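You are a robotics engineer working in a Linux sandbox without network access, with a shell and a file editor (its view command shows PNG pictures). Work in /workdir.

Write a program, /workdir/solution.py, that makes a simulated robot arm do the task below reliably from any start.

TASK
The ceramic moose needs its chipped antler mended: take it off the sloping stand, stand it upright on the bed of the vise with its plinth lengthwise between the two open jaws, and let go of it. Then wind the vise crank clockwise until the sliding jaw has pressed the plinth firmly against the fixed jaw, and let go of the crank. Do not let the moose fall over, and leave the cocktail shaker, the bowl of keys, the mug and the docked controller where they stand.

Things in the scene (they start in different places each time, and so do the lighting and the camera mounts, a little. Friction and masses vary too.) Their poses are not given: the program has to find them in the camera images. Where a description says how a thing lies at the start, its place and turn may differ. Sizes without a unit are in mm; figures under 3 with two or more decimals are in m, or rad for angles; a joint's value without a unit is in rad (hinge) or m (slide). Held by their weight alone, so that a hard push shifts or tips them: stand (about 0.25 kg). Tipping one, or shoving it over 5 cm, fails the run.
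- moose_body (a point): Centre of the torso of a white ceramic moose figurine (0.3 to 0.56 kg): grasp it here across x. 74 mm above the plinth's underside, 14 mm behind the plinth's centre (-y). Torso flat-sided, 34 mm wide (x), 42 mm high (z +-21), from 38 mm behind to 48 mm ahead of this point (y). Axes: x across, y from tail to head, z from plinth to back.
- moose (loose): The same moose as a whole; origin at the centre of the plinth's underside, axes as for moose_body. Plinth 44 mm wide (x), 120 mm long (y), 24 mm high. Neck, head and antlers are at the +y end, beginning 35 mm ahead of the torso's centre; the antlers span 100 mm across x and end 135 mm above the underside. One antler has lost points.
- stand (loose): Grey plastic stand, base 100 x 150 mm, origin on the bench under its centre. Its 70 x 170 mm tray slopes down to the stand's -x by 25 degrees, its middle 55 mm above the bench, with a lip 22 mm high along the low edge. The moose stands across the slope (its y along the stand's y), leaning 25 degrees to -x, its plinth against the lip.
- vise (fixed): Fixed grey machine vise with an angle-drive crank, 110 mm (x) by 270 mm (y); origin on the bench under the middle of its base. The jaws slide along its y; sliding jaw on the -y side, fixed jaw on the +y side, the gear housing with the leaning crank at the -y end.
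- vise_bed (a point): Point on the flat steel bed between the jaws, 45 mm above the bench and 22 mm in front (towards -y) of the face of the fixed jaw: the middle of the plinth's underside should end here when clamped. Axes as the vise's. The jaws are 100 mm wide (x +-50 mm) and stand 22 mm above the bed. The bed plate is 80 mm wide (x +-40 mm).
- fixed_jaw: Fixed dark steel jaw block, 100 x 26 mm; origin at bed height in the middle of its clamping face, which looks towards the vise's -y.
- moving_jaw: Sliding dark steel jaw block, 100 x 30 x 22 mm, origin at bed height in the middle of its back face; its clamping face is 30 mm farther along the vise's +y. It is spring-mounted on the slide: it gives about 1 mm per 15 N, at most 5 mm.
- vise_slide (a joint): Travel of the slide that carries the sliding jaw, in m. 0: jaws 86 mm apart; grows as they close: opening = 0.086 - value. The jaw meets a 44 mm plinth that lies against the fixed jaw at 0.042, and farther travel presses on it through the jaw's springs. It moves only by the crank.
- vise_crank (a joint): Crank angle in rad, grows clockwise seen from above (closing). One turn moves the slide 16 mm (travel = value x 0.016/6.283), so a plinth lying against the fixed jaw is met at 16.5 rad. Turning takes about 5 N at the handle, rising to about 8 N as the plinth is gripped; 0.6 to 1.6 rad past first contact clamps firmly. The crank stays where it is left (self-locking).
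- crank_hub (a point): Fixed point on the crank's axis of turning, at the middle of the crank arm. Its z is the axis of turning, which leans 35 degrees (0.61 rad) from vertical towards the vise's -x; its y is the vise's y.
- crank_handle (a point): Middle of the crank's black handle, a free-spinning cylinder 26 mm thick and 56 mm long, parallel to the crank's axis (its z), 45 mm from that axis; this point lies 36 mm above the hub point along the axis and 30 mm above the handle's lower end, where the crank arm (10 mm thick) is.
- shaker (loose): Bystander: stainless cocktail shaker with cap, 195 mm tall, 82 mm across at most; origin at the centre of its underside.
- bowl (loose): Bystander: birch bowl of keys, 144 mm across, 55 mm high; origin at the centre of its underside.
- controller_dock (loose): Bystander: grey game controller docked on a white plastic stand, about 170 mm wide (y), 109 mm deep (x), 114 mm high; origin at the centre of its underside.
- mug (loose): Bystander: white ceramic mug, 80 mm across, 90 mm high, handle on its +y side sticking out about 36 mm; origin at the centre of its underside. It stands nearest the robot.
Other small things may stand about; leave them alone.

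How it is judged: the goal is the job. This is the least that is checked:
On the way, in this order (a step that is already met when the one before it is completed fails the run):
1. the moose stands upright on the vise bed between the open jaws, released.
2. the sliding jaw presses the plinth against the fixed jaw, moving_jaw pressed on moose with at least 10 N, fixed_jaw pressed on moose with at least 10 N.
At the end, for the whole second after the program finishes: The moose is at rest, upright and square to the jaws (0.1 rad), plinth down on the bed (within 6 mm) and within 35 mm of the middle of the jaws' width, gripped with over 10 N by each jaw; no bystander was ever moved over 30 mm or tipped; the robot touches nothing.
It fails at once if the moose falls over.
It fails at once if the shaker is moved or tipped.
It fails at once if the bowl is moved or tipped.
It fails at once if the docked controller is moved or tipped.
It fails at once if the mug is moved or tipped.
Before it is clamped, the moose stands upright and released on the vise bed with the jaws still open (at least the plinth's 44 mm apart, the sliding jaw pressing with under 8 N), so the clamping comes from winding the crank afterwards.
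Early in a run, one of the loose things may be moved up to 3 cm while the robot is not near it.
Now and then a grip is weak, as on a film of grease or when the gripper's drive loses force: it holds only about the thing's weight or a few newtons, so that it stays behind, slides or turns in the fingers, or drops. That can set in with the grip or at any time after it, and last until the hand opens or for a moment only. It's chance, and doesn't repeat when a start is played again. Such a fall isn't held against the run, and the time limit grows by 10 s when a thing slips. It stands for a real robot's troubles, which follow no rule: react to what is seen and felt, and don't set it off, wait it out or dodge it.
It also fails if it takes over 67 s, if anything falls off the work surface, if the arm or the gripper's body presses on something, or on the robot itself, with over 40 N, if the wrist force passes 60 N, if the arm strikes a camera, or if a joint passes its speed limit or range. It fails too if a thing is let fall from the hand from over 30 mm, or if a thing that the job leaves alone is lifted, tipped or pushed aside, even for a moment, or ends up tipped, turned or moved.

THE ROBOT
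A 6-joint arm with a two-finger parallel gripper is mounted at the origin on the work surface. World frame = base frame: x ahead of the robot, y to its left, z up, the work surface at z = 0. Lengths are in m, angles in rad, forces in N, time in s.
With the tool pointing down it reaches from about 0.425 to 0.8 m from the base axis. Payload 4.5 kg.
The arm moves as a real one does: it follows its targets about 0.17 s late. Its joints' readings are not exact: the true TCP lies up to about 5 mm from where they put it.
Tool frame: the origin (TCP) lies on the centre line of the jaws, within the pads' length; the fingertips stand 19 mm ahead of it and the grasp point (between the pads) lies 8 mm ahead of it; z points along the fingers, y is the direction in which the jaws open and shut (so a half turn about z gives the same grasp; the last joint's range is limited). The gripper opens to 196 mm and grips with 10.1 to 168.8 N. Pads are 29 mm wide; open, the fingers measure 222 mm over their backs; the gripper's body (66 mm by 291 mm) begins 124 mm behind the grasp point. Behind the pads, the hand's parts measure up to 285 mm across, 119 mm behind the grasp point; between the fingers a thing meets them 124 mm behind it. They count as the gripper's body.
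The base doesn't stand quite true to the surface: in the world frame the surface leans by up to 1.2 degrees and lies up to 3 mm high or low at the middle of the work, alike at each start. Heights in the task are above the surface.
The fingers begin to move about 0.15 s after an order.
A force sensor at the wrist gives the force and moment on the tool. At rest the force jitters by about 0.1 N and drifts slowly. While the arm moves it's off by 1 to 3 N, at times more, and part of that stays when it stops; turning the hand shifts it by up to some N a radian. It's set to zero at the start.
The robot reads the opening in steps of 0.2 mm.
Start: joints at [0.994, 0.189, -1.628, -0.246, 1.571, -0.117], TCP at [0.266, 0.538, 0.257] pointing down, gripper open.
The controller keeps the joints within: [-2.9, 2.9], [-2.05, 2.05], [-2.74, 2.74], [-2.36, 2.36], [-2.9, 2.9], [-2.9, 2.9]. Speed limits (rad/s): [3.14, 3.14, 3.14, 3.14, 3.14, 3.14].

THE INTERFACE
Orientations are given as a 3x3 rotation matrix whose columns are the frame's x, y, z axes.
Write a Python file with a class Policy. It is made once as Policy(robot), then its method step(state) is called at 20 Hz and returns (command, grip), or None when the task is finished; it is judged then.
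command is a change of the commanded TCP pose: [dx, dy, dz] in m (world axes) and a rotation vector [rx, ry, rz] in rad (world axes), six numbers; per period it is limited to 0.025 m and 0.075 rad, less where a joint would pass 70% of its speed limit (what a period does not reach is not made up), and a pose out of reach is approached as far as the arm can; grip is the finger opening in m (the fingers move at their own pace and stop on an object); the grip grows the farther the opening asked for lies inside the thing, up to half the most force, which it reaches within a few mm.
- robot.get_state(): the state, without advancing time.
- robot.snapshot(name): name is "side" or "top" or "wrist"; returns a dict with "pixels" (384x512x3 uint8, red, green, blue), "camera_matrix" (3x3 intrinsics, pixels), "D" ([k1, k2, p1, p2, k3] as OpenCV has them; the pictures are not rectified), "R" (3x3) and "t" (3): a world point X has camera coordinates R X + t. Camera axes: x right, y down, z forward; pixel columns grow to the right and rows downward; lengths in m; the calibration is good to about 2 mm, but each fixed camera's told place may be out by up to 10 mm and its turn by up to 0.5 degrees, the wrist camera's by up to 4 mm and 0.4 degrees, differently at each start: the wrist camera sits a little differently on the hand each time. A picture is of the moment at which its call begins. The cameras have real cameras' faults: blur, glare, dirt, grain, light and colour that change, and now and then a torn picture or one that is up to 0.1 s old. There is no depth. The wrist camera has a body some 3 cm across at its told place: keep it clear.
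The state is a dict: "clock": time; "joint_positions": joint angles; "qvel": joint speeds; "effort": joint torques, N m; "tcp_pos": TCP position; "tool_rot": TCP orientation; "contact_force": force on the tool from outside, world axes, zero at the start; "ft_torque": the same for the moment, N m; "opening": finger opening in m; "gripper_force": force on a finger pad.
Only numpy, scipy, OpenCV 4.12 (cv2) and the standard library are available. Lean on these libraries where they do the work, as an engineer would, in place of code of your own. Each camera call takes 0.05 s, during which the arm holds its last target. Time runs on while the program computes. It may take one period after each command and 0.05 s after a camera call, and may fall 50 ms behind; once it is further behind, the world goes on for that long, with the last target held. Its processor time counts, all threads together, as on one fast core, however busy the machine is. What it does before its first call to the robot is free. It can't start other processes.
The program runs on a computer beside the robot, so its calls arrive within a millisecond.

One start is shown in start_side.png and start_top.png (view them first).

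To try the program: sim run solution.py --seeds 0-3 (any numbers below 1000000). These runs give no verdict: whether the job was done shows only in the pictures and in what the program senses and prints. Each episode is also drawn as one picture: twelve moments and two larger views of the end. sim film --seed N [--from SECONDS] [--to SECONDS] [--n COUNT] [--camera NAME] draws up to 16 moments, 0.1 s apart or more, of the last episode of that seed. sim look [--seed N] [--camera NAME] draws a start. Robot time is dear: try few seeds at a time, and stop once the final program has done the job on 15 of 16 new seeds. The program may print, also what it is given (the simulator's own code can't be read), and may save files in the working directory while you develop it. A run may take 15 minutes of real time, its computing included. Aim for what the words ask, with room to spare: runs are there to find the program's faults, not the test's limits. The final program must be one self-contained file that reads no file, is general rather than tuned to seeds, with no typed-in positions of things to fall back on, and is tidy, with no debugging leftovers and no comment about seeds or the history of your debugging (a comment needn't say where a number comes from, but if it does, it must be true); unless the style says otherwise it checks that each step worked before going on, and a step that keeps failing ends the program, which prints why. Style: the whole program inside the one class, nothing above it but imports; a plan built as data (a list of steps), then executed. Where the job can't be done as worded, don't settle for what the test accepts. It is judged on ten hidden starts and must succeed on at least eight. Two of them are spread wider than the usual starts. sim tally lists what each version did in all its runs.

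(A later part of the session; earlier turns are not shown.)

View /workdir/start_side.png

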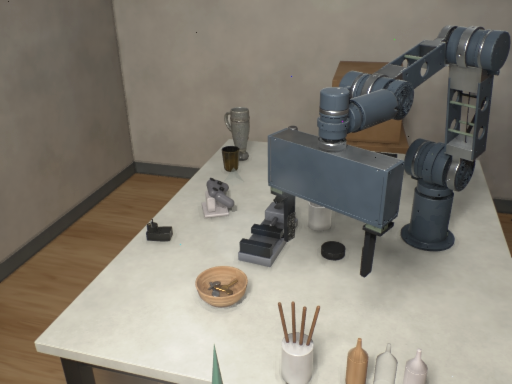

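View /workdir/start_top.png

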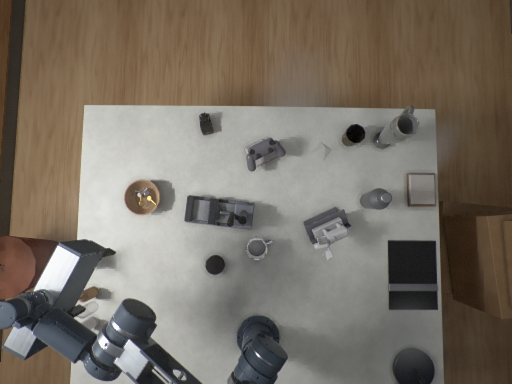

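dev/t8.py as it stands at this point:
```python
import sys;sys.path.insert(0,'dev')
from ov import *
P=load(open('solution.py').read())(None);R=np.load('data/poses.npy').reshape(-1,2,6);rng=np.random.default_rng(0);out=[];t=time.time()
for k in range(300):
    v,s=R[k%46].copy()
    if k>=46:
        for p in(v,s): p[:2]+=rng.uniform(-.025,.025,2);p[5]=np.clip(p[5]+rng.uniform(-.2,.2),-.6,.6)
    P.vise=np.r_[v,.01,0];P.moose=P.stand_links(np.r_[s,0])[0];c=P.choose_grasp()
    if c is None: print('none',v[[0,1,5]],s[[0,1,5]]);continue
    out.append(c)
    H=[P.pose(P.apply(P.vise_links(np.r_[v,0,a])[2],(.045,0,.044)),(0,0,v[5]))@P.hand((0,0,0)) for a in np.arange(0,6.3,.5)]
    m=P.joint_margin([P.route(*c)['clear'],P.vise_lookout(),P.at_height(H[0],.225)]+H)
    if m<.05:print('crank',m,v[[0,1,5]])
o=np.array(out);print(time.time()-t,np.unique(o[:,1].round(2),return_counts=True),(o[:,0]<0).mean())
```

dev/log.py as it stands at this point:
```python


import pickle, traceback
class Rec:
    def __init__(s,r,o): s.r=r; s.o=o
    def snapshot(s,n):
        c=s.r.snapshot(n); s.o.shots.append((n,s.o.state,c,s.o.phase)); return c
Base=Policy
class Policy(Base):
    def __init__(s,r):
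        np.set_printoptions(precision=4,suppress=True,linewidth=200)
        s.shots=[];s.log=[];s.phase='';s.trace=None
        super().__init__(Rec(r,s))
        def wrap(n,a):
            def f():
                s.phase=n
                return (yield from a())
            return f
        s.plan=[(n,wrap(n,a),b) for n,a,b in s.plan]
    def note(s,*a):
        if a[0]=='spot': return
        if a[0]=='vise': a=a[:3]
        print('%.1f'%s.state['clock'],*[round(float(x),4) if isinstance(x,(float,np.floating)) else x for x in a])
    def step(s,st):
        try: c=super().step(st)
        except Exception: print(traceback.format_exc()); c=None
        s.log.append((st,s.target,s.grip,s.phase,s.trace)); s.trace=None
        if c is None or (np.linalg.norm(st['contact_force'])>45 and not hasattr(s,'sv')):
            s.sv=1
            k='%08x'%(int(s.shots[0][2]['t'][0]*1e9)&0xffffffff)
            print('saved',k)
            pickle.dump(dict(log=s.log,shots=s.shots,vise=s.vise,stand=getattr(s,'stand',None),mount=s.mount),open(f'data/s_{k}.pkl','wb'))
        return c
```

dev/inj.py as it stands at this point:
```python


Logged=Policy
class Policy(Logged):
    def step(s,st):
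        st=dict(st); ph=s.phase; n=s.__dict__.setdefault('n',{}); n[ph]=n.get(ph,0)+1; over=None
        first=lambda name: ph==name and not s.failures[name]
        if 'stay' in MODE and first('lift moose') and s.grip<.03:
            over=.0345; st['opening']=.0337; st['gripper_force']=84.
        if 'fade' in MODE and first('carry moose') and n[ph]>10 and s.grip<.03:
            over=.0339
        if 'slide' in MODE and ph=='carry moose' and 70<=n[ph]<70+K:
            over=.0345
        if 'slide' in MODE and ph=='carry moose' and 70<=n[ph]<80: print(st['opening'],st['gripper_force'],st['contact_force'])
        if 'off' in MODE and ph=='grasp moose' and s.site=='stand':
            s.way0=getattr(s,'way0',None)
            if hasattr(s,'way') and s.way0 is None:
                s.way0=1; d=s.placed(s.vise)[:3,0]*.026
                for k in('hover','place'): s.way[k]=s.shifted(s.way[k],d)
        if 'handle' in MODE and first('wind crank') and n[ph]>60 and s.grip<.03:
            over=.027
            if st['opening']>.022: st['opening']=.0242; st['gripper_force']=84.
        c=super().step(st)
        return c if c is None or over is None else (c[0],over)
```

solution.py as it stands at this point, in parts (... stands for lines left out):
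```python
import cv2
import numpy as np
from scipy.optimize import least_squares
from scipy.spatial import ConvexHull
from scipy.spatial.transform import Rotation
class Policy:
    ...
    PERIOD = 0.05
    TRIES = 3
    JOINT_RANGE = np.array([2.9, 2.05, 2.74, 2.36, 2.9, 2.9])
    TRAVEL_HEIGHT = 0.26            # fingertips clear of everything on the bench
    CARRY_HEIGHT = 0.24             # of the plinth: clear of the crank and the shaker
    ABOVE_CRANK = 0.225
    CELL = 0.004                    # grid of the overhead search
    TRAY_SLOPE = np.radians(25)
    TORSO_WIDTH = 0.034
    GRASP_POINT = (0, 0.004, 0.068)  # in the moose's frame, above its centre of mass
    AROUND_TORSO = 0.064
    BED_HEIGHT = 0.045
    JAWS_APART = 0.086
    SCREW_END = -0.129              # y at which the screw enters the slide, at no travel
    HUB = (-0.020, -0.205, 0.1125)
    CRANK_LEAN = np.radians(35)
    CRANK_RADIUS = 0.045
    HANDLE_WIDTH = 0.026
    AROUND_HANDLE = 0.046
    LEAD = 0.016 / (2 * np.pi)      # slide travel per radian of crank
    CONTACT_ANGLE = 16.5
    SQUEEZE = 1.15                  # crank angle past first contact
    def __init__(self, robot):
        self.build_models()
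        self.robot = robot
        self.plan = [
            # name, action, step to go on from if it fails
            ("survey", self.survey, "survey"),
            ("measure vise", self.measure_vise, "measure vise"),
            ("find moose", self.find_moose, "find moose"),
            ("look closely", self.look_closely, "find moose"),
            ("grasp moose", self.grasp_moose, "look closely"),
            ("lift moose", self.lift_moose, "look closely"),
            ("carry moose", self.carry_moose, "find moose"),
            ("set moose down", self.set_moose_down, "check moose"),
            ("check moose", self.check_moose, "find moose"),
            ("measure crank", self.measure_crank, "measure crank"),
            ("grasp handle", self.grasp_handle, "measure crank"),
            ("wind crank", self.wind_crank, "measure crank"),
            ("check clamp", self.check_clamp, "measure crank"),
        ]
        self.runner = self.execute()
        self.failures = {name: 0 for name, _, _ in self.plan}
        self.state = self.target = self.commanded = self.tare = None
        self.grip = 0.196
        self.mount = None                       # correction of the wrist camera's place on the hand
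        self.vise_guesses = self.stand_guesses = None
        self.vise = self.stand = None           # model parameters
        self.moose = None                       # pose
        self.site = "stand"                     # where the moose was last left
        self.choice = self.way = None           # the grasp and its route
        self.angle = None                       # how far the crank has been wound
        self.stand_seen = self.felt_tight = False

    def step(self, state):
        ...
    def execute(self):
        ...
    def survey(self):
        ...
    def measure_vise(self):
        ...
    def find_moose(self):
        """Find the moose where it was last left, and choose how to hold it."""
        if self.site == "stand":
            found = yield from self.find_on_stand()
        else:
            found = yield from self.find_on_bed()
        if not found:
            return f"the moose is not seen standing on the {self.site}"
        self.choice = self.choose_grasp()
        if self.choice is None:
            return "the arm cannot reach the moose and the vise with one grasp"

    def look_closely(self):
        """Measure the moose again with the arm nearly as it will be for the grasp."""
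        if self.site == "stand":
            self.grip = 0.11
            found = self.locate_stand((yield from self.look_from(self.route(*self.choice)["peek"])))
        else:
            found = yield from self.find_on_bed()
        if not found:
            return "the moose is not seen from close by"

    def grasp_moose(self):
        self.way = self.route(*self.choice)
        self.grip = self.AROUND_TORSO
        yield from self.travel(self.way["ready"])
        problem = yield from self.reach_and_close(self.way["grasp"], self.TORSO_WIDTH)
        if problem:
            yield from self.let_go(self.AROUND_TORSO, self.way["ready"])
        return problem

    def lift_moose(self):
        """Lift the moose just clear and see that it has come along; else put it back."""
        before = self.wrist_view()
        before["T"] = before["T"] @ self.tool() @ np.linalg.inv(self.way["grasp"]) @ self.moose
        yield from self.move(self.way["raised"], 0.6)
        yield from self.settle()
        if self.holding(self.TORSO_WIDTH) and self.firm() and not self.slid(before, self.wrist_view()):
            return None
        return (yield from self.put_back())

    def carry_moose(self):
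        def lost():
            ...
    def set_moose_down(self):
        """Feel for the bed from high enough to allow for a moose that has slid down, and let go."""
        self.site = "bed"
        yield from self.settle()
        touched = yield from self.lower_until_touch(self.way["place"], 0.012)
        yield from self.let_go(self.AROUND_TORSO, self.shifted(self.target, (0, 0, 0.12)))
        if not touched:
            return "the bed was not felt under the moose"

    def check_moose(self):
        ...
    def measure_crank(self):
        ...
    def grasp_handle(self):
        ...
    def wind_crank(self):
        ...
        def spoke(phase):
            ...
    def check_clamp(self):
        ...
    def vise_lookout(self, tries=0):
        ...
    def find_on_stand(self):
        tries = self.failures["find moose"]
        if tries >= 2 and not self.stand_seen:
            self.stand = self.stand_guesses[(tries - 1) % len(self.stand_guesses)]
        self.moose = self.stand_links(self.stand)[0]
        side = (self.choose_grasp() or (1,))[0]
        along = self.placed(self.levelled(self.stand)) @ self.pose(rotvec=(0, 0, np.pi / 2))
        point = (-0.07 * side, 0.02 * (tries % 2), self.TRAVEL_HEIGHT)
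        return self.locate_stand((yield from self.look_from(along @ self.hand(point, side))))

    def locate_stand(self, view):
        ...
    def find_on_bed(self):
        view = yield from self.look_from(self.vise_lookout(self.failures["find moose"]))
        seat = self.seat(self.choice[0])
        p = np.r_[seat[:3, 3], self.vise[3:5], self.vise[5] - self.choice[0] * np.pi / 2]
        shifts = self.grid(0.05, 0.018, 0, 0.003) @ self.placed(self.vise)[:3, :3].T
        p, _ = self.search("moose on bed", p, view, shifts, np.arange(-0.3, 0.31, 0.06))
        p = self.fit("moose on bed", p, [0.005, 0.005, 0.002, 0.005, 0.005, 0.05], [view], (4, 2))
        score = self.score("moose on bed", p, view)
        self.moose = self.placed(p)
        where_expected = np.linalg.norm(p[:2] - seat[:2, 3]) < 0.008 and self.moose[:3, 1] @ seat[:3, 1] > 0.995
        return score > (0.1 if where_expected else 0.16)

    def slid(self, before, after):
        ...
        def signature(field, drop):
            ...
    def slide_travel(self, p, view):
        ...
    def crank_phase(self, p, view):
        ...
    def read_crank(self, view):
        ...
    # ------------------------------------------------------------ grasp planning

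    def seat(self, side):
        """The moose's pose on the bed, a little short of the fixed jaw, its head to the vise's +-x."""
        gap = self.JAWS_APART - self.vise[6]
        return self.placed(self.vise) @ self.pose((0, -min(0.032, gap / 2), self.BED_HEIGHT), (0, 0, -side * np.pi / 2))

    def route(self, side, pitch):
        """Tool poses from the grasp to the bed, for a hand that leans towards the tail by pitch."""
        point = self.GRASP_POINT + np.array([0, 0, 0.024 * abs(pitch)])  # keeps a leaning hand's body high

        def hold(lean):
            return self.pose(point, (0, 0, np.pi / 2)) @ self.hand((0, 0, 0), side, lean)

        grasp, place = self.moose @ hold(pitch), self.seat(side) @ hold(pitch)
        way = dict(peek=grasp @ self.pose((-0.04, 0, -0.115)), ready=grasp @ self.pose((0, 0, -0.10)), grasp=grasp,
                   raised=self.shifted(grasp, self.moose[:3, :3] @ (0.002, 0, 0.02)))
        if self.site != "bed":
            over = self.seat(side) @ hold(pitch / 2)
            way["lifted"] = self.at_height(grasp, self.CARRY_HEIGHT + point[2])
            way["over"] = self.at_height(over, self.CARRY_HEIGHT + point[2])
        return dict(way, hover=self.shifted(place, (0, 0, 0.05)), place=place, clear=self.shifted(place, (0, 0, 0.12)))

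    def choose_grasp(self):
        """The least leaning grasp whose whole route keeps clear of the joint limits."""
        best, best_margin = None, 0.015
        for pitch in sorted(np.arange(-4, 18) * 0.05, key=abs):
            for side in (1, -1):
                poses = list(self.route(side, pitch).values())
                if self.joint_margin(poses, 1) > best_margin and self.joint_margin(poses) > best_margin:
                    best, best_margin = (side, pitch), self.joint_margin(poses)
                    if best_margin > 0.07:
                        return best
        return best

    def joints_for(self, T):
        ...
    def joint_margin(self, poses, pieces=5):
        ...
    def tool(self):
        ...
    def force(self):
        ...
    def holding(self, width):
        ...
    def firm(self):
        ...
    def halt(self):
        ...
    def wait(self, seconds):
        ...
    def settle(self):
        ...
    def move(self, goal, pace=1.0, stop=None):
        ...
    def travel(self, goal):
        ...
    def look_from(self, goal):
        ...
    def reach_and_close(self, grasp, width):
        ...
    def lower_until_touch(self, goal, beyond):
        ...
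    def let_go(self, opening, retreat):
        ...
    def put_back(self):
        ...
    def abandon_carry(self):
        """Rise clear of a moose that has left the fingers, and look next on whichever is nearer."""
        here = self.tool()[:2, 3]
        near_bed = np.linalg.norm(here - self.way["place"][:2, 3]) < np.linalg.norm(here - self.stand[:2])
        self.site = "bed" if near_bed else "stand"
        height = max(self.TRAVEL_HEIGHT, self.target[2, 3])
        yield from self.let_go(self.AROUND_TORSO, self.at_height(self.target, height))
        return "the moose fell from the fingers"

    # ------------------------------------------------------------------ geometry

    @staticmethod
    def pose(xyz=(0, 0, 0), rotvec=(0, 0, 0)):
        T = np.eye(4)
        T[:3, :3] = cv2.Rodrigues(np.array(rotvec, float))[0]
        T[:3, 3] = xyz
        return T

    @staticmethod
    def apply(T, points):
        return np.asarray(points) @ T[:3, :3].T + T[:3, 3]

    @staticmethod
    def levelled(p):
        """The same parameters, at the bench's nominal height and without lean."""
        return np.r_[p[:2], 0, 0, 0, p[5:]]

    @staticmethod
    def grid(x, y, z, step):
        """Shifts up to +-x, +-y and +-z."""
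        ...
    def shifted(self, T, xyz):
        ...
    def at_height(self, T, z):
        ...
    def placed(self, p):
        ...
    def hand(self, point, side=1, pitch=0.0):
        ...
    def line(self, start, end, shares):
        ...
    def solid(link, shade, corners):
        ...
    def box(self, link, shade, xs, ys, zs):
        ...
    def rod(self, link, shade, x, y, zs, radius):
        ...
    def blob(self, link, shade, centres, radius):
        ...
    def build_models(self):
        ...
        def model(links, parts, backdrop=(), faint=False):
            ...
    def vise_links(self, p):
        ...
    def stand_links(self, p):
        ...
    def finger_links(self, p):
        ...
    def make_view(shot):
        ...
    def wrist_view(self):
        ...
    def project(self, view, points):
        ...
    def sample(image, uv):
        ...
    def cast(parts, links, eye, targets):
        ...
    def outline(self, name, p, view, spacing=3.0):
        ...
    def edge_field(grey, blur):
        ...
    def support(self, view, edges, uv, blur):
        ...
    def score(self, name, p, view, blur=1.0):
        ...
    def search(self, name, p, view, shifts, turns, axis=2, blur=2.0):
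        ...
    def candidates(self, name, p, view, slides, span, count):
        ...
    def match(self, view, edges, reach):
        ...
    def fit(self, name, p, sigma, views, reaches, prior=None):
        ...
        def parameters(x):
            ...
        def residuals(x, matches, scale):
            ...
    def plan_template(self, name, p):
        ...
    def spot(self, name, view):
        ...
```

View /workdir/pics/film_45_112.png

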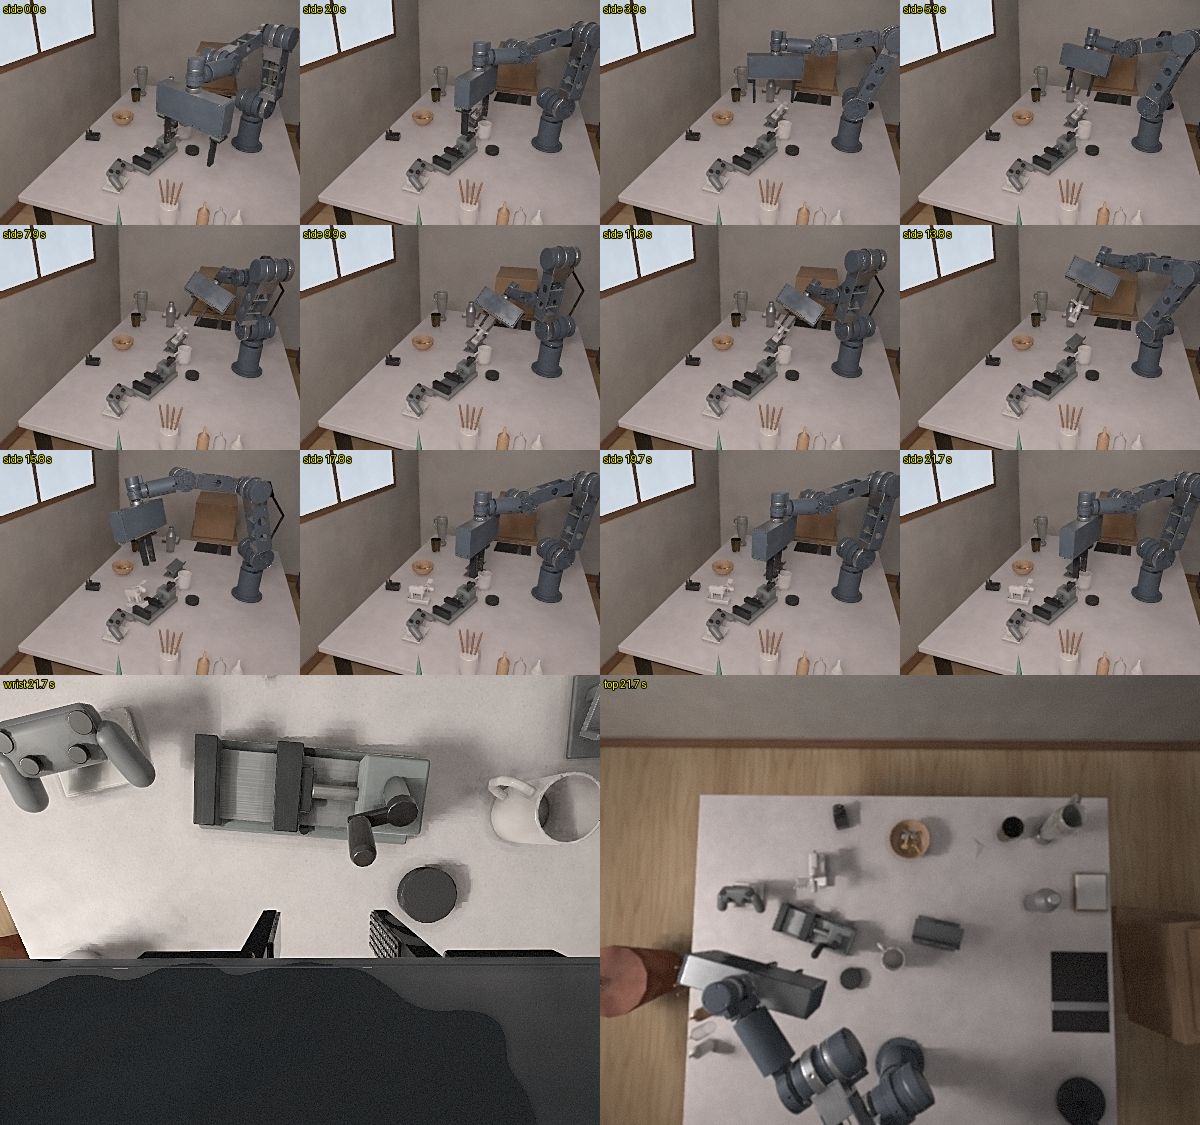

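```bash
cd /workdir; python3 - <<'E'
exec(open('dev/ed.py').read())
rep('''        self.site = "stand"                     # where the moose was last left
''','''        self.sites = ["stand"]                  # where the moose may be, likeliest first
''')
between('        """Find the moose where it was last left','        self.choice = self.choose_grasp()','''        """Find the moose at the likeliest site, and choose how to hold it."""
        site = self.sites[0]
        finders = {"stand": self.find_on_stand, "bed": self.find_on_bed, "bench": self.find_on_bench}
        if not (yield from finders[site]()):
            self.sites = self.sites[1:] + [site]
            return f"the moose is not seen standing on the {site}"
''')
between('''        if self.site == "stand":
            self.grip = 0.11''','''        if not found:''','''        if self.sites[0] == "bed":
            found = yield from self.find_on_bed()
        else:
            self.grip = 0.11
            view = yield from self.look_from(self.route(*self.choice)["peek"])
            found = self.locate_stand(view) if self.sites[0] == "stand" else self.locate_on_bench(view, 0.02, 0.2)
''')
rep('''        self.site = "bed"
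        yield from self.settle()
        touched = yield from self.lower_until_touch(self.way["place"], 0.012)
''','''        self.sites = ["bed"]
        yield from self.settle()
        self.felt_bed = yield from self.lower_until_touch(self.way["place"], 0.012)
''')
rep("        if not touched:","        if not self.felt_bed:")
rep("self.stand_seen = self.felt_tight = False","self.stand_seen = self.felt_bed = self.felt_tight = False")
rep('''        return score > (0.1 if where_expected else 0.16)
''','''        return score > (0.1 if self.felt_bed and where_expected else 0.21)

    def find_on_bench(self):
        x, y = self.moose[:2, 3]
        radial = self.pose((x, y, 0), (0, 0, np.arctan2(y, x)))
        view = yield from self.look_from(radial @ self.hand((-0.08, 0, self.TRAVEL_HEIGHT + 0.04)))
        return self.locate_on_bench(view, 0.12, 0.9)

    def locate_on_bench(self, view, span, swing):
        """Look for the moose standing on the bench, within some distance and turn of its last known pose."""
        p = np.r_[self.moose[:2, 3], self.vise[2], 0, 0, self.heading(self.moose)]
        p, _ = self.search("moose", p, view, self.grid(span, span, 0, 0.005), np.arange(-swing, swing + 0.01, 0.1))
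        p, _ = self.search("moose", p, view, self.grid(0.016, 0.016, 0, 0.002), np.arange(-0.15, 0.16, 0.05), blur=1.5)
        p = self.fit("moose", p, [0.005, 0.005, 0.003, 0.005, 0.005, 0.05], [view], (4, 2))
        if self.score("moose", p, view) < 0.17:
            return False
        self.moose = self.placed(p)
        return True
''')
rep('''        self.moose = self.placed(p)
        where_expected = np.linalg.norm(p[:2] - seat[:2, 3]) < 0.008 and self.moose[:3, 1] @ seat[:3, 1] > 0.995
        return score > (0.1 if self.felt_bed and where_expected else 0.21)
''','''        where_expected = np.linalg.norm(p[:2] - seat[:2, 3]) < 0.008 and self.placed(p)[:3, 1] @ seat[:3, 1] > 0.995
        if self.score("moose on bed", p, view) < (0.1 if self.felt_bed and where_expected else 0.21):
            return False
        self.moose = self.placed(p)
        return True
''')
rep('''        score = self.score("moose on bed", p, view)\n''','')
rep('''p = np.r_[seat[:3, 3], self.vise[3:5], self.vise[5] - self.choice[0] * np.pi / 2]''','''p = np.r_[seat[:3, 3], self.vise[3:5], self.heading(seat)]''')
rep('''        point = self.GRASP_POINT + np.array([0, 0, 0.024 * abs(pitch)])  # keeps a leaning hand's body high
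''','''        higher = max(0.024 * abs(pitch), 0.018 * (self.sites[0] == "bench"))    # keeps the hand's body high
        point = self.GRASP_POINT + np.array([0, 0, higher])
''')
rep('''        if self.site != "bed":
''','''        if self.sites[0] != "bed":
            upright = self.pose(self.moose[:3, 3], (0, 0, self.heading(self.moose))) @ hold(pitch)
''')
rep('''self.at_height(grasp, self.CARRY_HEIGHT + point[2])''','''self.at_height(upright, self.CARRY_HEIGHT + point[2])''')
between('        """Rise clear of a moose that has left','        height = max(','''        """Rise clear of a moose that has left the fingers, and note where it may have landed."""
        self.moose = self.tool() @ np.linalg.inv(self.way["grasp"]) @ self.moose
        here = self.tool()[:2, 3]
        distance = dict(bed=np.linalg.norm(here - self.way["place"][:2, 3]),
                        stand=np.linalg.norm(here - self.stand[:2]), bench=0.06)
        self.sites, self.felt_bed = sorted(distance, key=distance.get), False
''')
rep('''        self.moose = self.stand_links(self.stand)[0]
        side = (self.choose_grasp() or (1,))[0]
''','''        side = (self.choose_grasp(self.stand_links(self.stand)[0]) or (1,))[0]
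''')
rep("self.choice = self.choose_grasp()","self.choice = self.choose_grasp(self.moose)")
rep("def choose_grasp(self):","def choose_grasp(self, moose):")
rep("self.route(side, pitch)","self.route(moose, side, pitch)")
s=s.replace("self.route(*self.choice)","self.route(self.moose, *self.choice)")
i=s.index("    def route(");j=s.index("    def choose_grasp")
s=s[:i]+s[i:j].replace("self.moose","moose").replace("route(self, side","route(self, moose, side")+s[j:]
rep('''    @staticmethod
    def levelled''','''    @staticmethod
    def heading(T):
        """The yaw of a pose, taken from its y axis."""
        return np.arctan2(-T[0, 1], T[1, 1])

    @staticmethod
    def levelled''')
save()
t=open('dev/t8.py').read().replace("P.choose_grasp()","P.choose_grasp(P.moose)").replace("P.route(*c)","P.route(P.moose,*c)");open('dev/t8.py','w').write(t)
l=open('dev/log.py').read()
l=l.replace("    def note(s,*a):","""    def score(s,n,p,v,*a):
        r=super().score(n,p,v,*a)
        if n.startswith('moose'): print('%.1f'%s.state['clock'],n,p,r)
        return r
    def note(s,*a):""");open('dev/log.py','w').write(l)
i=open('dev/inj.py').read().replace("s.site=='stand'","s.sites[0]=='stand'").replace("70<=n[ph]<70+K","K<=n[ph]<K+3").replace("70<=n[ph]<80","0");open('dev/inj.py','w').write(i)
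E
OMP_NUM_THREADS=1 python3 dev/t8.py
t(){ (cat solution.py dev/log.py dev/inj.py; echo "MODE='$1';K=$3") > dev/run.py; sim run dev/run.py --seeds $2; }
t slide 112,110 62
```

```text
none [0.4191 0.3799 0.3666] [ 0.4514 -0.0818 -0.2999]
4.458905458450317 (array([-0.15, -0.1 ,  0.  ,  0.05,  0.1 ,  0.15,  0.25,  0.3 ,  0.35,  0.4 ,  0.45,  0.5 ,  0.55,  0.6 ,  0.65,  0.7 ,  0.75,  0.8 ]), array([  4,   2, 250,   6,   4,   1,   3,   2,   1,   2,   4,   2,   3,   4,   1,   5,   1,   4])) 0.0903010033444816
seed 112: stopped at 25.41 s: the force at the wrist passed 60 N (25.41 s, 1.71 s of it while the program computed)
  peaks (forces smoothed over 0.04 s; joint_speed as a share of its limit): {'wrist_N': 67.98, 'joint_speed': 0.59}
  printed:
    'carry moose': the moose fell from the fingers; going on from 'find moose'.
    20.4 moose [ 0.459   0.262  -0.0025 -0.0002  0.0002  1.6341] 0.22446428
    22.0 moose [ 0.4345  0.2599 -0.002   0.0001  0.0004  1.5408] 0.26013225
    'grasp moose': the fingers ran into something; going on from 'look closely'.
    24.4 moose [ 0.4295  0.2588 -0.0024  0.0003  0.0002  1.492 ] 0.24587883
seed 110: ran (45.79 s, 1.94 s of it while the program computed)
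  peaks (forces smoothed over 0.04 s; joint_speed as a share of its limit): {'wrist_N': 8.29, 'joint_speed': 0.44}
  printed:
    'carry moose': the moose fell from the fingers; going on from 'find moose'.
    18.2 moose [ 0.522   0.1902 -0.0054  0.0003 -0.0005  0.2779] 0.15582319
    'find moose': the moose is not seen standing on the bench; going on from 'find moose'.
    'find moose': the moose is not seen standing on the stand; going on from 'find moose'.
    23.5 moose on bed [ 0.4984 -0.1263  0.0397  0.0078 -0.0036 -1.5374] 0.21438572
    23.5 moose on bed [ 0.4983 -0.1264  0.0397  0.0081 -0.0036 -1.5363] 0.21658322
    'grasp moose': the fingers did not close on it squarely; going on from 'look closely'.
    29.1 moose on bed [ 0.4984 -0.1264  0.0397  0.008  -0.0036 -1.538 ] 0.21754362
    'grasp moose': the fingers did not close on it squarely; going on from 'look closely'.
    34.6 moose on bed [ 0.4984 -0.1264  0.0397  0.0079 -0.0036 -1.5374] 0.2186127
    'grasp moose': the fingers did not close on it squarely; going on from 'look closely'.
    40.1 moose on bed [ 0.4984 -0.1264  0.0397  0.008  -0.0036 -1.5372] 0.21695705
    Giving up at 'grasp moose': the fingers did not close on it squarely.
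    saved 0170a6f0
seed 110 drawn, picture: /workdir/pics/film_47_110.png
seed 112 drawn, picture: /workdir/pics/film_47_112.png
2 run
```

```bash
cd /workdir && cat -n solution.py | sed -n 1,420p
```

```bash
cd /workdir && cat -n solution.py | sed -n 420,900p; cat dev/log.py dev/inj.py
```

View /workdir/pics/film_47_110.png

View /workdir/pics/film_47_112.png

```text
     1	import cv2
     2	import numpy as np
     3	from scipy.optimize import least_squares
     4	from scipy.spatial import ConvexHull
     5	from scipy.spatial.transform import Rotation
     6	
     7	
     8	class Policy:
     9	    """Takes the moose off its stand, stands it in the vise and winds the vise shut.
    10	
    11	    Things are found by fitting models made of convex parts to the edges in the pictures.
    12	    A model's parameters begin with its pose (x, y, z, lean about x, lean about y, yaw).
    13	    The vise's own frame has its origin on the bench under the fixed jaw's face.
    14	
    15	    Each step of the plan is a generator that yields once per control period. It returns
    16	    nothing if it worked, else the reason; the plan then says which step to go on from.
    17	    """
    18	
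    19	    PERIOD = 0.05
    20	    TRIES = 3
    21	    JOINT_RANGE = np.array([2.9, 2.05, 2.74, 2.36, 2.9, 2.9])
    22	    TRAVEL_HEIGHT = 0.26            # fingertips clear of everything on the bench
    23	    CARRY_HEIGHT = 0.24             # of the plinth: clear of the crank and the shaker
    24	    ABOVE_CRANK = 0.225
    25	    CELL = 0.004                    # grid of the overhead search
    26	
    27	    TRAY_SLOPE = np.radians(25)
    28	    TORSO_WIDTH = 0.034
    29	    GRASP_POINT = (0, 0.004, 0.068)  # in the moose's frame, above its centre of mass
    30	    AROUND_TORSO = 0.064
    31	
    32	    BED_HEIGHT = 0.045
    33	    JAWS_APART = 0.086
    34	    SCREW_END = -0.129              # y at which the screw enters the slide, at no travel
    35	    HUB = (-0.020, -0.205, 0.1125)
    36	    CRANK_LEAN = np.radians(35)
    37	    CRANK_RADIUS = 0.045
    38	    HANDLE_WIDTH = 0.026
    39	    AROUND_HANDLE = 0.046
    40	    LEAD = 0.016 / (2 * np.pi)      # slide travel per radian of crank
    41	    CONTACT_ANGLE = 16.5
    42	    SQUEEZE = 1.15                  # crank angle past first contact
    43	
    44	    def __init__(self, robot):
    45	        self.build_models()
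    46	        self.robot = robot
    47	        self.plan = [
    48	            # name, action, step to go on from if it fails
    49	            ("survey", self.survey, "survey"),
    50	            ("measure vise", self.measure_vise, "measure vise"),
    51	            ("find moose", self.find_moose, "find moose"),
    52	            ("look closely", self.look_closely, "find moose"),
    53	            ("grasp moose", self.grasp_moose, "look closely"),
    54	            ("lift moose", self.lift_moose, "look closely"),
    55	            ("carry moose", self.carry_moose, "find moose"),
    56	            ("set moose down", self.set_moose_down, "check moose"),
    57	            ("check moose", self.check_moose, "find moose"),
    58	            ("measure crank", self.measure_crank, "measure crank"),
    59	            ("grasp handle", self.grasp_handle, "measure crank"),
    60	            ("wind crank", self.wind_crank, "measure crank"),
    61	            ("check clamp", self.check_clamp, "measure crank"),
    62	        ]
    63	        self.runner = self.execute()
    64	        self.failures = {name: 0 for name, _, _ in self.plan}
    65	        self.state = self.target = self.commanded = self.tare = None
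    66	        self.grip = 0.196
    67	        self.mount = None                       # correction of the wrist camera's place on the hand
    68	        self.vise_guesses = self.stand_guesses = None
    69	        self.vise = self.stand = None           # model parameters
    70	        self.moose = None                       # pose
    71	        self.sites = ["stand"]                  # where the moose may be, likeliest first
    72	        self.choice = self.way = None           # the grasp and its route
    73	        self.angle = None                       # how far the crank has been wound
    74	        self.stand_seen = self.felt_bed = self.felt_tight = False
    75	
    76	    def step(self, state):
    77	        self.state = state
    78	        if self.target is None:
    79	            self.target = self.commanded = self.tool()
    80	        if next(self.runner, "finished") == "finished":
    81	            return None
    82	        turn = Rotation.from_matrix(self.target[:3, :3] @ self.commanded[:3, :3].T).as_rotvec()
    83	        command = np.r_[self.target[:3, 3] - self.commanded[:3, 3], turn]
    84	        self.commanded = self.target
    85	        return command, self.grip
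    86	
    87	    def execute(self):
    88	        names = [name for name, _, _ in self.plan]
    89	        index = 0
    90	        while index < len(self.plan):
    91	            name, action, fallback = self.plan[index]
    92	            problem = yield from action()
    93	            if problem is None:
    94	                index += 1
    95	                continue
    96	            self.failures[name] += 1
    97	            if self.failures[name] > self.TRIES:
    98	                print(f"Giving up at '{name}': {problem}.")
    99	                return
   100	            print(f"'{name}': {problem}; going on from '{fallback}'.")
   101	            index = names.index(fallback)
   102	        print("The moose is clamped.")
   103	
   104	    # ------------------------------------------------------------------ the steps
   105	
   106	    def survey(self):
   107	        """Find the vise and the stand roughly in the overhead picture."""
   108	        view = self.make_view(self.robot.snapshot("top"))
   109	        self.vise_guesses = self.spot("vise body", view)
   110	        self.stand_guesses = self.spot("stand from afar", view)
   111	        yield
   112	        if not self.vise_guesses or not self.stand_guesses:
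   113	            return "the overhead picture shows no vise or no stand"
   114	
   115	    def measure_vise(self):
   116	        """Find the vise's pose, the jaw's travel and the crank's angle from above."""
   117	        tries = self.failures["measure vise"]
   118	        self.vise = self.vise_guesses[tries // 2 % len(self.vise_guesses)]
   119	        view = yield from self.look_from(self.vise_lookout(tries))
   120	        sigma = np.array([0.01, 0.01, 0.004, 0.01, 0.01, 0.05, 0, 0])
   121	        bodies, fits = [], []
   122	        for p in self.candidates("vise body", self.vise, view, np.arange(0, 0.031, 0.005), 0.04, 7):
   123	            p = self.fit("vise body", p, sigma, [view], (6, 3))
   124	            if all(np.linalg.norm(p[:2] - other[:2]) > 0.002 for other in bodies):
   125	                bodies.append(p)
   126	        for p in bodies:
   127	            p[6] = self.slide_travel(p, view)[0]
   128	            p[7] = self.crank_phase(p, view)
   129	            p = self.fit("vise", p, sigma + [0, 0, 0, 0, 0, 0, 0.001, 0.2], [view], (4, 2), self.levelled(p))
   130	            fits.append((self.score("vise", p, view), p))
   131	        score, self.vise = max(fits, key=lambda fit: fit[0])
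   132	        if score < (0.27 if tries else 0.36):
   133	            return "the vise is not clearly seen"
   134	        middle = self.apply(self.placed(self.vise), (0, -0.11, 0))
   135	        self.stand_guesses.sort(key=lambda p: np.linalg.norm(p[:2] - middle[:2]) < 0.1)  # those on the vise go last
   136	        self.stand = self.stand_guesses[0]
   137	
   138	    def find_moose(self):
   139	        """Find the moose at the likeliest site, and choose how to hold it."""
   140	        site = self.sites[0]
   141	        finders = {"stand": self.find_on_stand, "bed": self.find_on_bed, "bench": self.find_on_bench}
   142	        if not (yield from finders[site]()):
   143	            self.sites = self.sites[1:] + [site]
   144	            return f"the moose is not seen standing on the {site}"
   145	        self.choice = self.choose_grasp(self.moose)
   146	        if self.choice is None:
   147	            return "the arm cannot reach the moose and the vise with one grasp"
   148	
   149	    def look_closely(self):
   150	        """Measure the moose again with the arm nearly as it will be for the grasp."""
   151	        if self.sites[0] == "bed":
   152	            found = yield from self.find_on_bed()
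   153	        else:
   154	            self.grip = 0.11
   155	            view = yield from self.look_from(self.route(self.moose, *self.choice)["peek"])
   156	            found = self.locate_stand(view) if self.sites[0] == "stand" else self.locate_on_bench(view, 0.02, 0.2)
   157	        if not found:
   158	            return "the moose is not seen from close by"
   159	
   160	    def grasp_moose(self):
   161	        self.way = self.route(self.moose, *self.choice)
   162	        self.grip = self.AROUND_TORSO
   163	        yield from self.travel(self.way["ready"])
   164	        problem = yield from self.reach_and_close(self.way["grasp"], self.TORSO_WIDTH)
   165	        if problem:
   166	            yield from self.let_go(self.AROUND_TORSO, self.way["ready"])
   167	        return problem
   168	
   169	    def lift_moose(self):
   170	        """Lift the moose just clear and see that it has come along; else put it back."""
   171	        before = self.wrist_view()
   172	        before["T"] = before["T"] @ self.tool() @ np.linalg.inv(self.way["grasp"]) @ self.moose
   173	        yield from self.move(self.way["raised"], 0.6)
   174	        yield from self.settle()
   175	        if self.holding(self.TORSO_WIDTH) and self.firm() and not self.slid(before, self.wrist_view()):
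   176	            return None
   177	        return (yield from self.put_back())
   178	
   179	    def carry_moose(self):
   180	        def lost():
   181	            return not self.holding(self.TORSO_WIDTH)
   182	
   183	        if "lifted" in self.way:
   184	            if (yield from self.move(self.way["lifted"], 0.75, lambda: lost() or not self.firm())) and not lost():
   185	                return (yield from self.put_back())
   186	        for name in ("over", "hover"):
   187	            if name in self.way and (lost() or (yield from self.move(self.way[name], 0.75, lost))):
   188	                return (yield from self.abandon_carry())
   189	
   190	    def set_moose_down(self):
   191	        """Feel for the bed from high enough to allow for a moose that has slid down, and let go."""
   192	        self.sites = ["bed"]
   193	        yield from self.settle()
   194	        self.felt_bed = yield from self.lower_until_touch(self.way["place"], 0.012)
   195	        yield from self.let_go(self.AROUND_TORSO, self.shifted(self.target, (0, 0, 0.12)))
   196	        if not self.felt_bed:
   197	            return "the bed was not felt under the moose"
   198	
   199	    def check_moose(self):
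   200	        if not (yield from self.find_on_bed()):
   201	            return "the moose is not seen standing on the bed"
   202	        on_vise = np.linalg.inv(self.placed(self.vise)) @ self.moose
   203	        if abs(on_vise[0, 3]) > 0.02 or abs(on_vise[1, 1]) > 0.2:
   204	            return "the moose stands off centre or askew"
   205	
   206	    def measure_crank(self):
   207	        view = yield from self.look_from(self.vise_lookout(self.failures["measure crank"]))
   208	        if not self.read_crank(view):
   209	            return "the crank is not clearly seen"
   210	
   211	    def grasp_handle(self):
   212	        """Hold the handle with the hand upright: the pads face along the vise, parallel to the handle."""
   213	        handle = self.apply(self.vise_links(self.vise)[2], (self.CRANK_RADIUS, 0, 0.044))
   214	        grasp = self.pose(handle, (0, 0, self.vise[5])) @ self.hand((0, 0, 0))
   215	        above = self.at_height(grasp, self.ABOVE_CRANK)
   216	        self.grip = self.AROUND_HANDLE
   217	        yield from self.move(above)
   218	        problem = yield from self.reach_and_close(grasp, self.HANDLE_WIDTH)
   219	        if problem:
   220	            yield from self.let_go(self.AROUND_HANDLE, above)
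   221	        return problem
   222	
   223	    def wind_crank(self):
   224	        """Carry the handle round its circle, yielding to forces across it, until the plinth is gripped."""
   225	        axes = self.vise_links(self.vise)[3][:3, :3]
   226	        axis = axes[:, 2]
   227	
   228	        def spoke(phase):
   229	            return axes @ (np.cos(phase), -np.sin(phase), 0)
   230	
   231	        phase, radius, speed = self.vise[7], self.CRANK_RADIUS, 0.0
   232	        centre = self.target[:3, 3] - radius * spoke(phase)
   233	        wound_at_zero = self.angle - phase
   234	        efforts, problem = [], None
   235	        self.felt_tight = False
   236	        while problem is None and not self.felt_tight:
   237	            force = self.force() - self.tare
   238	            out = self.tool()[:3, 3] - centre
   239	            out -= out @ axis * axis
   240	            out /= np.linalg.norm(out)
   241	            across = force @ out * out + force @ axis * axis
   242	            efforts.append(force @ np.cross(axis, out))
   243	            rise = np.mean(efforts[-5:]) - (np.median(efforts[20:]) if len(efforts) > 60 else 5.0)
   244	            past_contact = wound_at_zero + phase - self.CONTACT_ANGLE
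   245	            left = self.SQUEEZE + (0.0 if rise > 0.8 else 0.4) - past_contact
   246	            idle = len(efforts) > 20 and np.mean(efforts[-8:]) < 1.5
   247	            if idle or not (self.holding(self.HANDLE_WIDTH) and self.firm()):
   248	                problem = "the handle slipped"
   249	            elif np.linalg.norm(across) > 26:
   250	                problem = "the hand is off the handle's circle"
   251	            elif past_contact > -1.0 and rise > 3.5:
   252	                self.felt_tight = True
   253	            elif rise > 8:
   254	                problem = "the crank is hard to turn"
   255	            elif left < 0.01:
   256	                break
   257	            else:
   258	                speed = min(speed + 0.1, max(0.7, min(1.6, -past_contact + 0.7)), np.sqrt(3 * left))
   259	                phase += speed * self.PERIOD
   260	                centre = centre + 1.4e-5 * across
   261	                radius += 2e-6 * force @ out
   262	                self.target = self.shifted(self.target, centre + radius * spoke(phase) - self.target[:3, 3])
   263	                yield
   264	        if problem or self.felt_tight:
   265	            self.halt()
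   266	        else:
   267	            yield from self.wait(0.4)
   268	        yield from self.let_go(self.AROUND_HANDLE, self.at_height(self.target, self.ABOVE_CRANK))
   269	        return problem
   270	
   271	    def check_clamp(self):
   272	        view = yield from self.look_from(self.vise_lookout(self.failures["check clamp"]))
   273	        if not self.read_crank(view):
   274	            return "the crank is not clearly seen"
   275	        if self.angle < self.CONTACT_ANGLE + (0.2 if self.felt_tight else 0.6):
   276	            return "the jaw does not press on the plinth firmly"
   277	        if not (yield from self.find_on_bed()):
   278	            return "the moose is not seen standing in the jaws"
   279	
   280	    # ------------------------------------------------------------ finding things
   281	
   282	    def vise_lookout(self, tries=0):
   283	        """A tool pose that puts the camera above the vise, a little different at each try.
   284	
   285	        It is slightly turned, so that the jaws' edges do not run along the pixel columns."""
   286	        point = (-0.095 - 0.02 * (tries % 2), -0.125 + 0.025 * (tries % 3), self.TRAVEL_HEIGHT)
   287	        return self.placed(self.levelled(self.vise)) @ self.pose(point, (0, 0, 0.08)) @ self.hand((0, 0, 0))
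   288	
   289	    def find_on_stand(self):
   290	        tries = self.failures["find moose"]
   291	        if tries >= 2 and not self.stand_seen:
   292	            self.stand = self.stand_guesses[(tries - 1) % len(self.stand_guesses)]
   293	        side = (self.choose_grasp(self.stand_links(self.stand)[0]) or (1,))[0]
   294	        along = self.placed(self.levelled(self.stand)) @ self.pose(rotvec=(0, 0, np.pi / 2))
   295	        point = (-0.07 * side, 0.02 * (tries % 2), self.TRAVEL_HEIGHT)
   296	        return self.locate_stand((yield from self.look_from(along @ self.hand(point, side))))
   297	
   298	    def locate_stand(self, view):
   299	        sigma = [0.01, 0.01, 0.004, 0.01, 0.01, 0.05, 0.005]
   300	        guesses = self.candidates("stand", self.stand, view, np.arange(-0.03, 0.031, 0.006), 0.052, 3)
   301	        fits = [self.fit("stand", p, sigma, [view], (5, 3, 2), self.levelled(p)) for p in guesses]
   302	        score, best = max(((self.score("stand", p, view), p) for p in fits), key=lambda fit: fit[0])
   303	        if score < 0.2:
   304	            return False
   305	        self.stand, self.stand_seen = best, True
   306	        self.moose = self.stand_links(best)[0]
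   307	        return True
   308	
   309	    def find_on_bed(self):
   310	        view = yield from self.look_from(self.vise_lookout(self.failures["find moose"]))
   311	        seat = self.seat(self.choice[0])
   312	        p = np.r_[seat[:3, 3], self.vise[3:5], self.heading(seat)]
   313	        shifts = self.grid(0.05, 0.018, 0, 0.003) @ self.placed(self.vise)[:3, :3].T
   314	        p, _ = self.search("moose on bed", p, view, shifts, np.arange(-0.3, 0.31, 0.06))
   315	        p = self.fit("moose on bed", p, [0.005, 0.005, 0.002, 0.005, 0.005, 0.05], [view], (4, 2))
   316	        where_expected = np.linalg.norm(p[:2] - seat[:2, 3]) < 0.008 and self.placed(p)[:3, 1] @ seat[:3, 1] > 0.995
   317	        if self.score("moose on bed", p, view) < (0.1 if self.felt_bed and where_expected else 0.21):
   318	            return False
   319	        self.moose = self.placed(p)
   320	        return True
   321	
   322	    def find_on_bench(self):
   323	        x, y = self.moose[:2, 3]
   324	        radial = self.pose((x, y, 0), (0, 0, np.arctan2(y, x)))
   325	        view = yield from self.look_from(radial @ self.hand((-0.08, 0, self.TRAVEL_HEIGHT + 0.04)))
   326	        return self.locate_on_bench(view, 0.12, 0.9)
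   327	
   328	    def locate_on_bench(self, view, span, swing):
   329	        """Look for the moose standing on the bench, within some distance and turn of its last known pose."""
   330	        p = np.r_[self.moose[:2, 3], self.vise[2], 0, 0, self.heading(self.moose)]
   331	        p, _ = self.search("moose", p, view, self.grid(span, span, 0, 0.005), np.arange(-swing, swing + 0.01, 0.1))
   332	        p, _ = self.search("moose", p, view, self.grid(0.016, 0.016, 0, 0.002), np.arange(-0.15, 0.16, 0.05), blur=1.5)
   333	        p = self.fit("moose", p, [0.005, 0.005, 0.003, 0.005, 0.005, 0.05], [view], (4, 2))
   334	        if self.score("moose", p, view) < 0.17:
   335	            return False
   336	        self.moose = self.placed(p)
   337	        return True
   338	
   339	    def slid(self, before, after):
   340	        """Whether the moose has moved in the hand between two wrist views, the first in its own frame."""
   341	        edges = self.outline("moose", np.zeros(6), before, 2.0)
   342	        band = np.arange(-3, 4)[:, None] * edges["normal"][:, None]
   343	
   344	        def signature(field, drop):
   345	            values = self.sample(field, self.project(before, edges["points"] - (0, 0, drop))[:, None] + band)
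   346	            return values.ravel() / np.linalg.norm(values)
   347	
   348	        first, second = (self.edge_field(view["grey"], 1.0) for view in (before, after))
   349	        alike = [signature(first, 0) @ signature(second, drop) for drop in np.arange(0, 0.022, 0.003)]
   350	        return alike[0] < max(0.4, *alike[2:])
   351	
   352	    def slide_travel(self, p, view):
   353	        """The slide's travel, from where the bright screw ends in its dark block; and whether that is clear."""
   354	        travels = np.arange(-0.008, 0.058, 0.0005)
   355	        points = np.array([[(x, y, 0.064) for y in travels + self.SCREW_END] for x in np.linspace(-0.007, 0.007, 9)])
   356	        shades = self.sample(view["grey"], self.project(view, self.apply(self.placed(p), points)))
   357	        kernel = np.r_[np.full(8, 1 / 8), 0, np.full(16, -1 / 16)]
   358	        kernel[5:12] -= 0.2 * np.sign(np.arange(-3, 4))
   359	        contrast = np.correlate(np.log(shades.mean(0) + 20), kernel)
   360	        best = contrast.argmax()
   361	        rival = contrast[abs(np.arange(len(contrast)) - best) > 10].max()
   362	        return travels[best + 8], contrast[best] > 1.3 * rival
   363	
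   364	    def crank_phase(self, p, view):
   365	        """The crank's phase, within half a turn of the one in p."""
   366	        phases = p[7] + np.linspace(-np.pi, np.pi, 90, endpoint=False)
   367	        return max(phases, key=lambda phase: self.score("crank", np.r_[p[:7], phase], view, 1.5))
   368	
   369	    def read_crank(self, view):
   370	        """Measure the crank's phase and the angle it has been wound through. False if either is unclear."""
   371	        p = np.r_[self.vise[:7], self.crank_phase(self.vise, view)]
   372	        p = self.fit("crank", p, [0.001, 0.001, 0.001, 0, 0, 0, 0, 0.2], [view], (3, 2))
   373	        travel, clear = self.slide_travel(self.vise, view)
   374	        if self.score("crank", p, view) < 0.25 or not clear:
   375	            return False
   376	        self.angle = travel / self.LEAD
   377	        self.vise[6:] = min(self.angle, self.CONTACT_ANGLE) * self.LEAD, p[7]
   378	        return True
   379	
   380	    # ------------------------------------------------------------ grasp planning
   381	
   382	    def seat(self, side):
   383	        """The moose's pose on the bed, a little short of the fixed jaw, its head to the vise's +-x."""
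   384	        gap = self.JAWS_APART - self.vise[6]
   385	        return self.placed(self.vise) @ self.pose((0, -min(0.032, gap / 2), self.BED_HEIGHT), (0, 0, -side * np.pi / 2))
   386	
   387	    def route(self, moose, side, pitch):
   388	        """Tool poses from the grasp to the bed, for a hand that leans towards the tail by pitch."""
   389	        higher = max(0.024 * abs(pitch), 0.018 * (self.sites[0] == "bench"))    # keeps the hand's body high
   390	        point = self.GRASP_POINT + np.array([0, 0, higher])
   391	
   392	        def hold(lean):
   393	            return self.pose(point, (0, 0, np.pi / 2)) @ self.hand((0, 0, 0), side, lean)
   394	
   395	        grasp, place = moose @ hold(pitch), self.seat(side) @ hold(pitch)
   396	        way = dict(peek=grasp @ self.pose((-0.04, 0, -0.115)), ready=grasp @ self.pose((0, 0, -0.10)), grasp=grasp,
   397	                   raised=self.shifted(grasp, moose[:3, :3] @ (0.002, 0, 0.02)))
   398	        if self.sites[0] != "bed":
   399	            upright = self.pose(moose[:3, 3], (0, 0, self.heading(moose))) @ hold(pitch)
   400	            over = self.seat(side) @ hold(pitch / 2)
   401	            way["lifted"] = self.at_height(upright, self.CARRY_HEIGHT + point[2])
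   402	            way["over"] = self.at_height(over, self.CARRY_HEIGHT + point[2])
   403	        return dict(way, hover=self.shifted(place, (0, 0, 0.05)), place=place, clear=self.shifted(place, (0, 0, 0.12)))
   404	
   405	    def choose_grasp(self, moose):
   406	        """The least leaning grasp whose whole route keeps clear of the joint limits."""
   407	        best, best_margin = None, 0.015
   408	        for pitch in sorted(np.arange(-4, 18) * 0.05, key=abs):
   409	            for side in (1, -1):
   410	                poses = list(self.route(moose, side, pitch).values())
   411	                if self.joint_margin(poses, 1) > best_margin and self.joint_margin(poses) > best_margin:
   412	                    best, best_margin = (side, pitch), self.joint_margin(poses)
   413	                    if best_margin > 0.07:
   414	                        return best
   415	        return best
   416	
   417	    def joints_for(self, T):
   418	        """The arm's joints for a tool pose (elbow up, as at the start), or None if out of reach."""
   419	        shoulder, upper, fore, offset, link, hand = 0.2644, 0.3739, 0.3106, 0.0701, 0.2245, 0.2986
   420	        wrist = T[:3, 3] - hand * T[:3, 2]
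```

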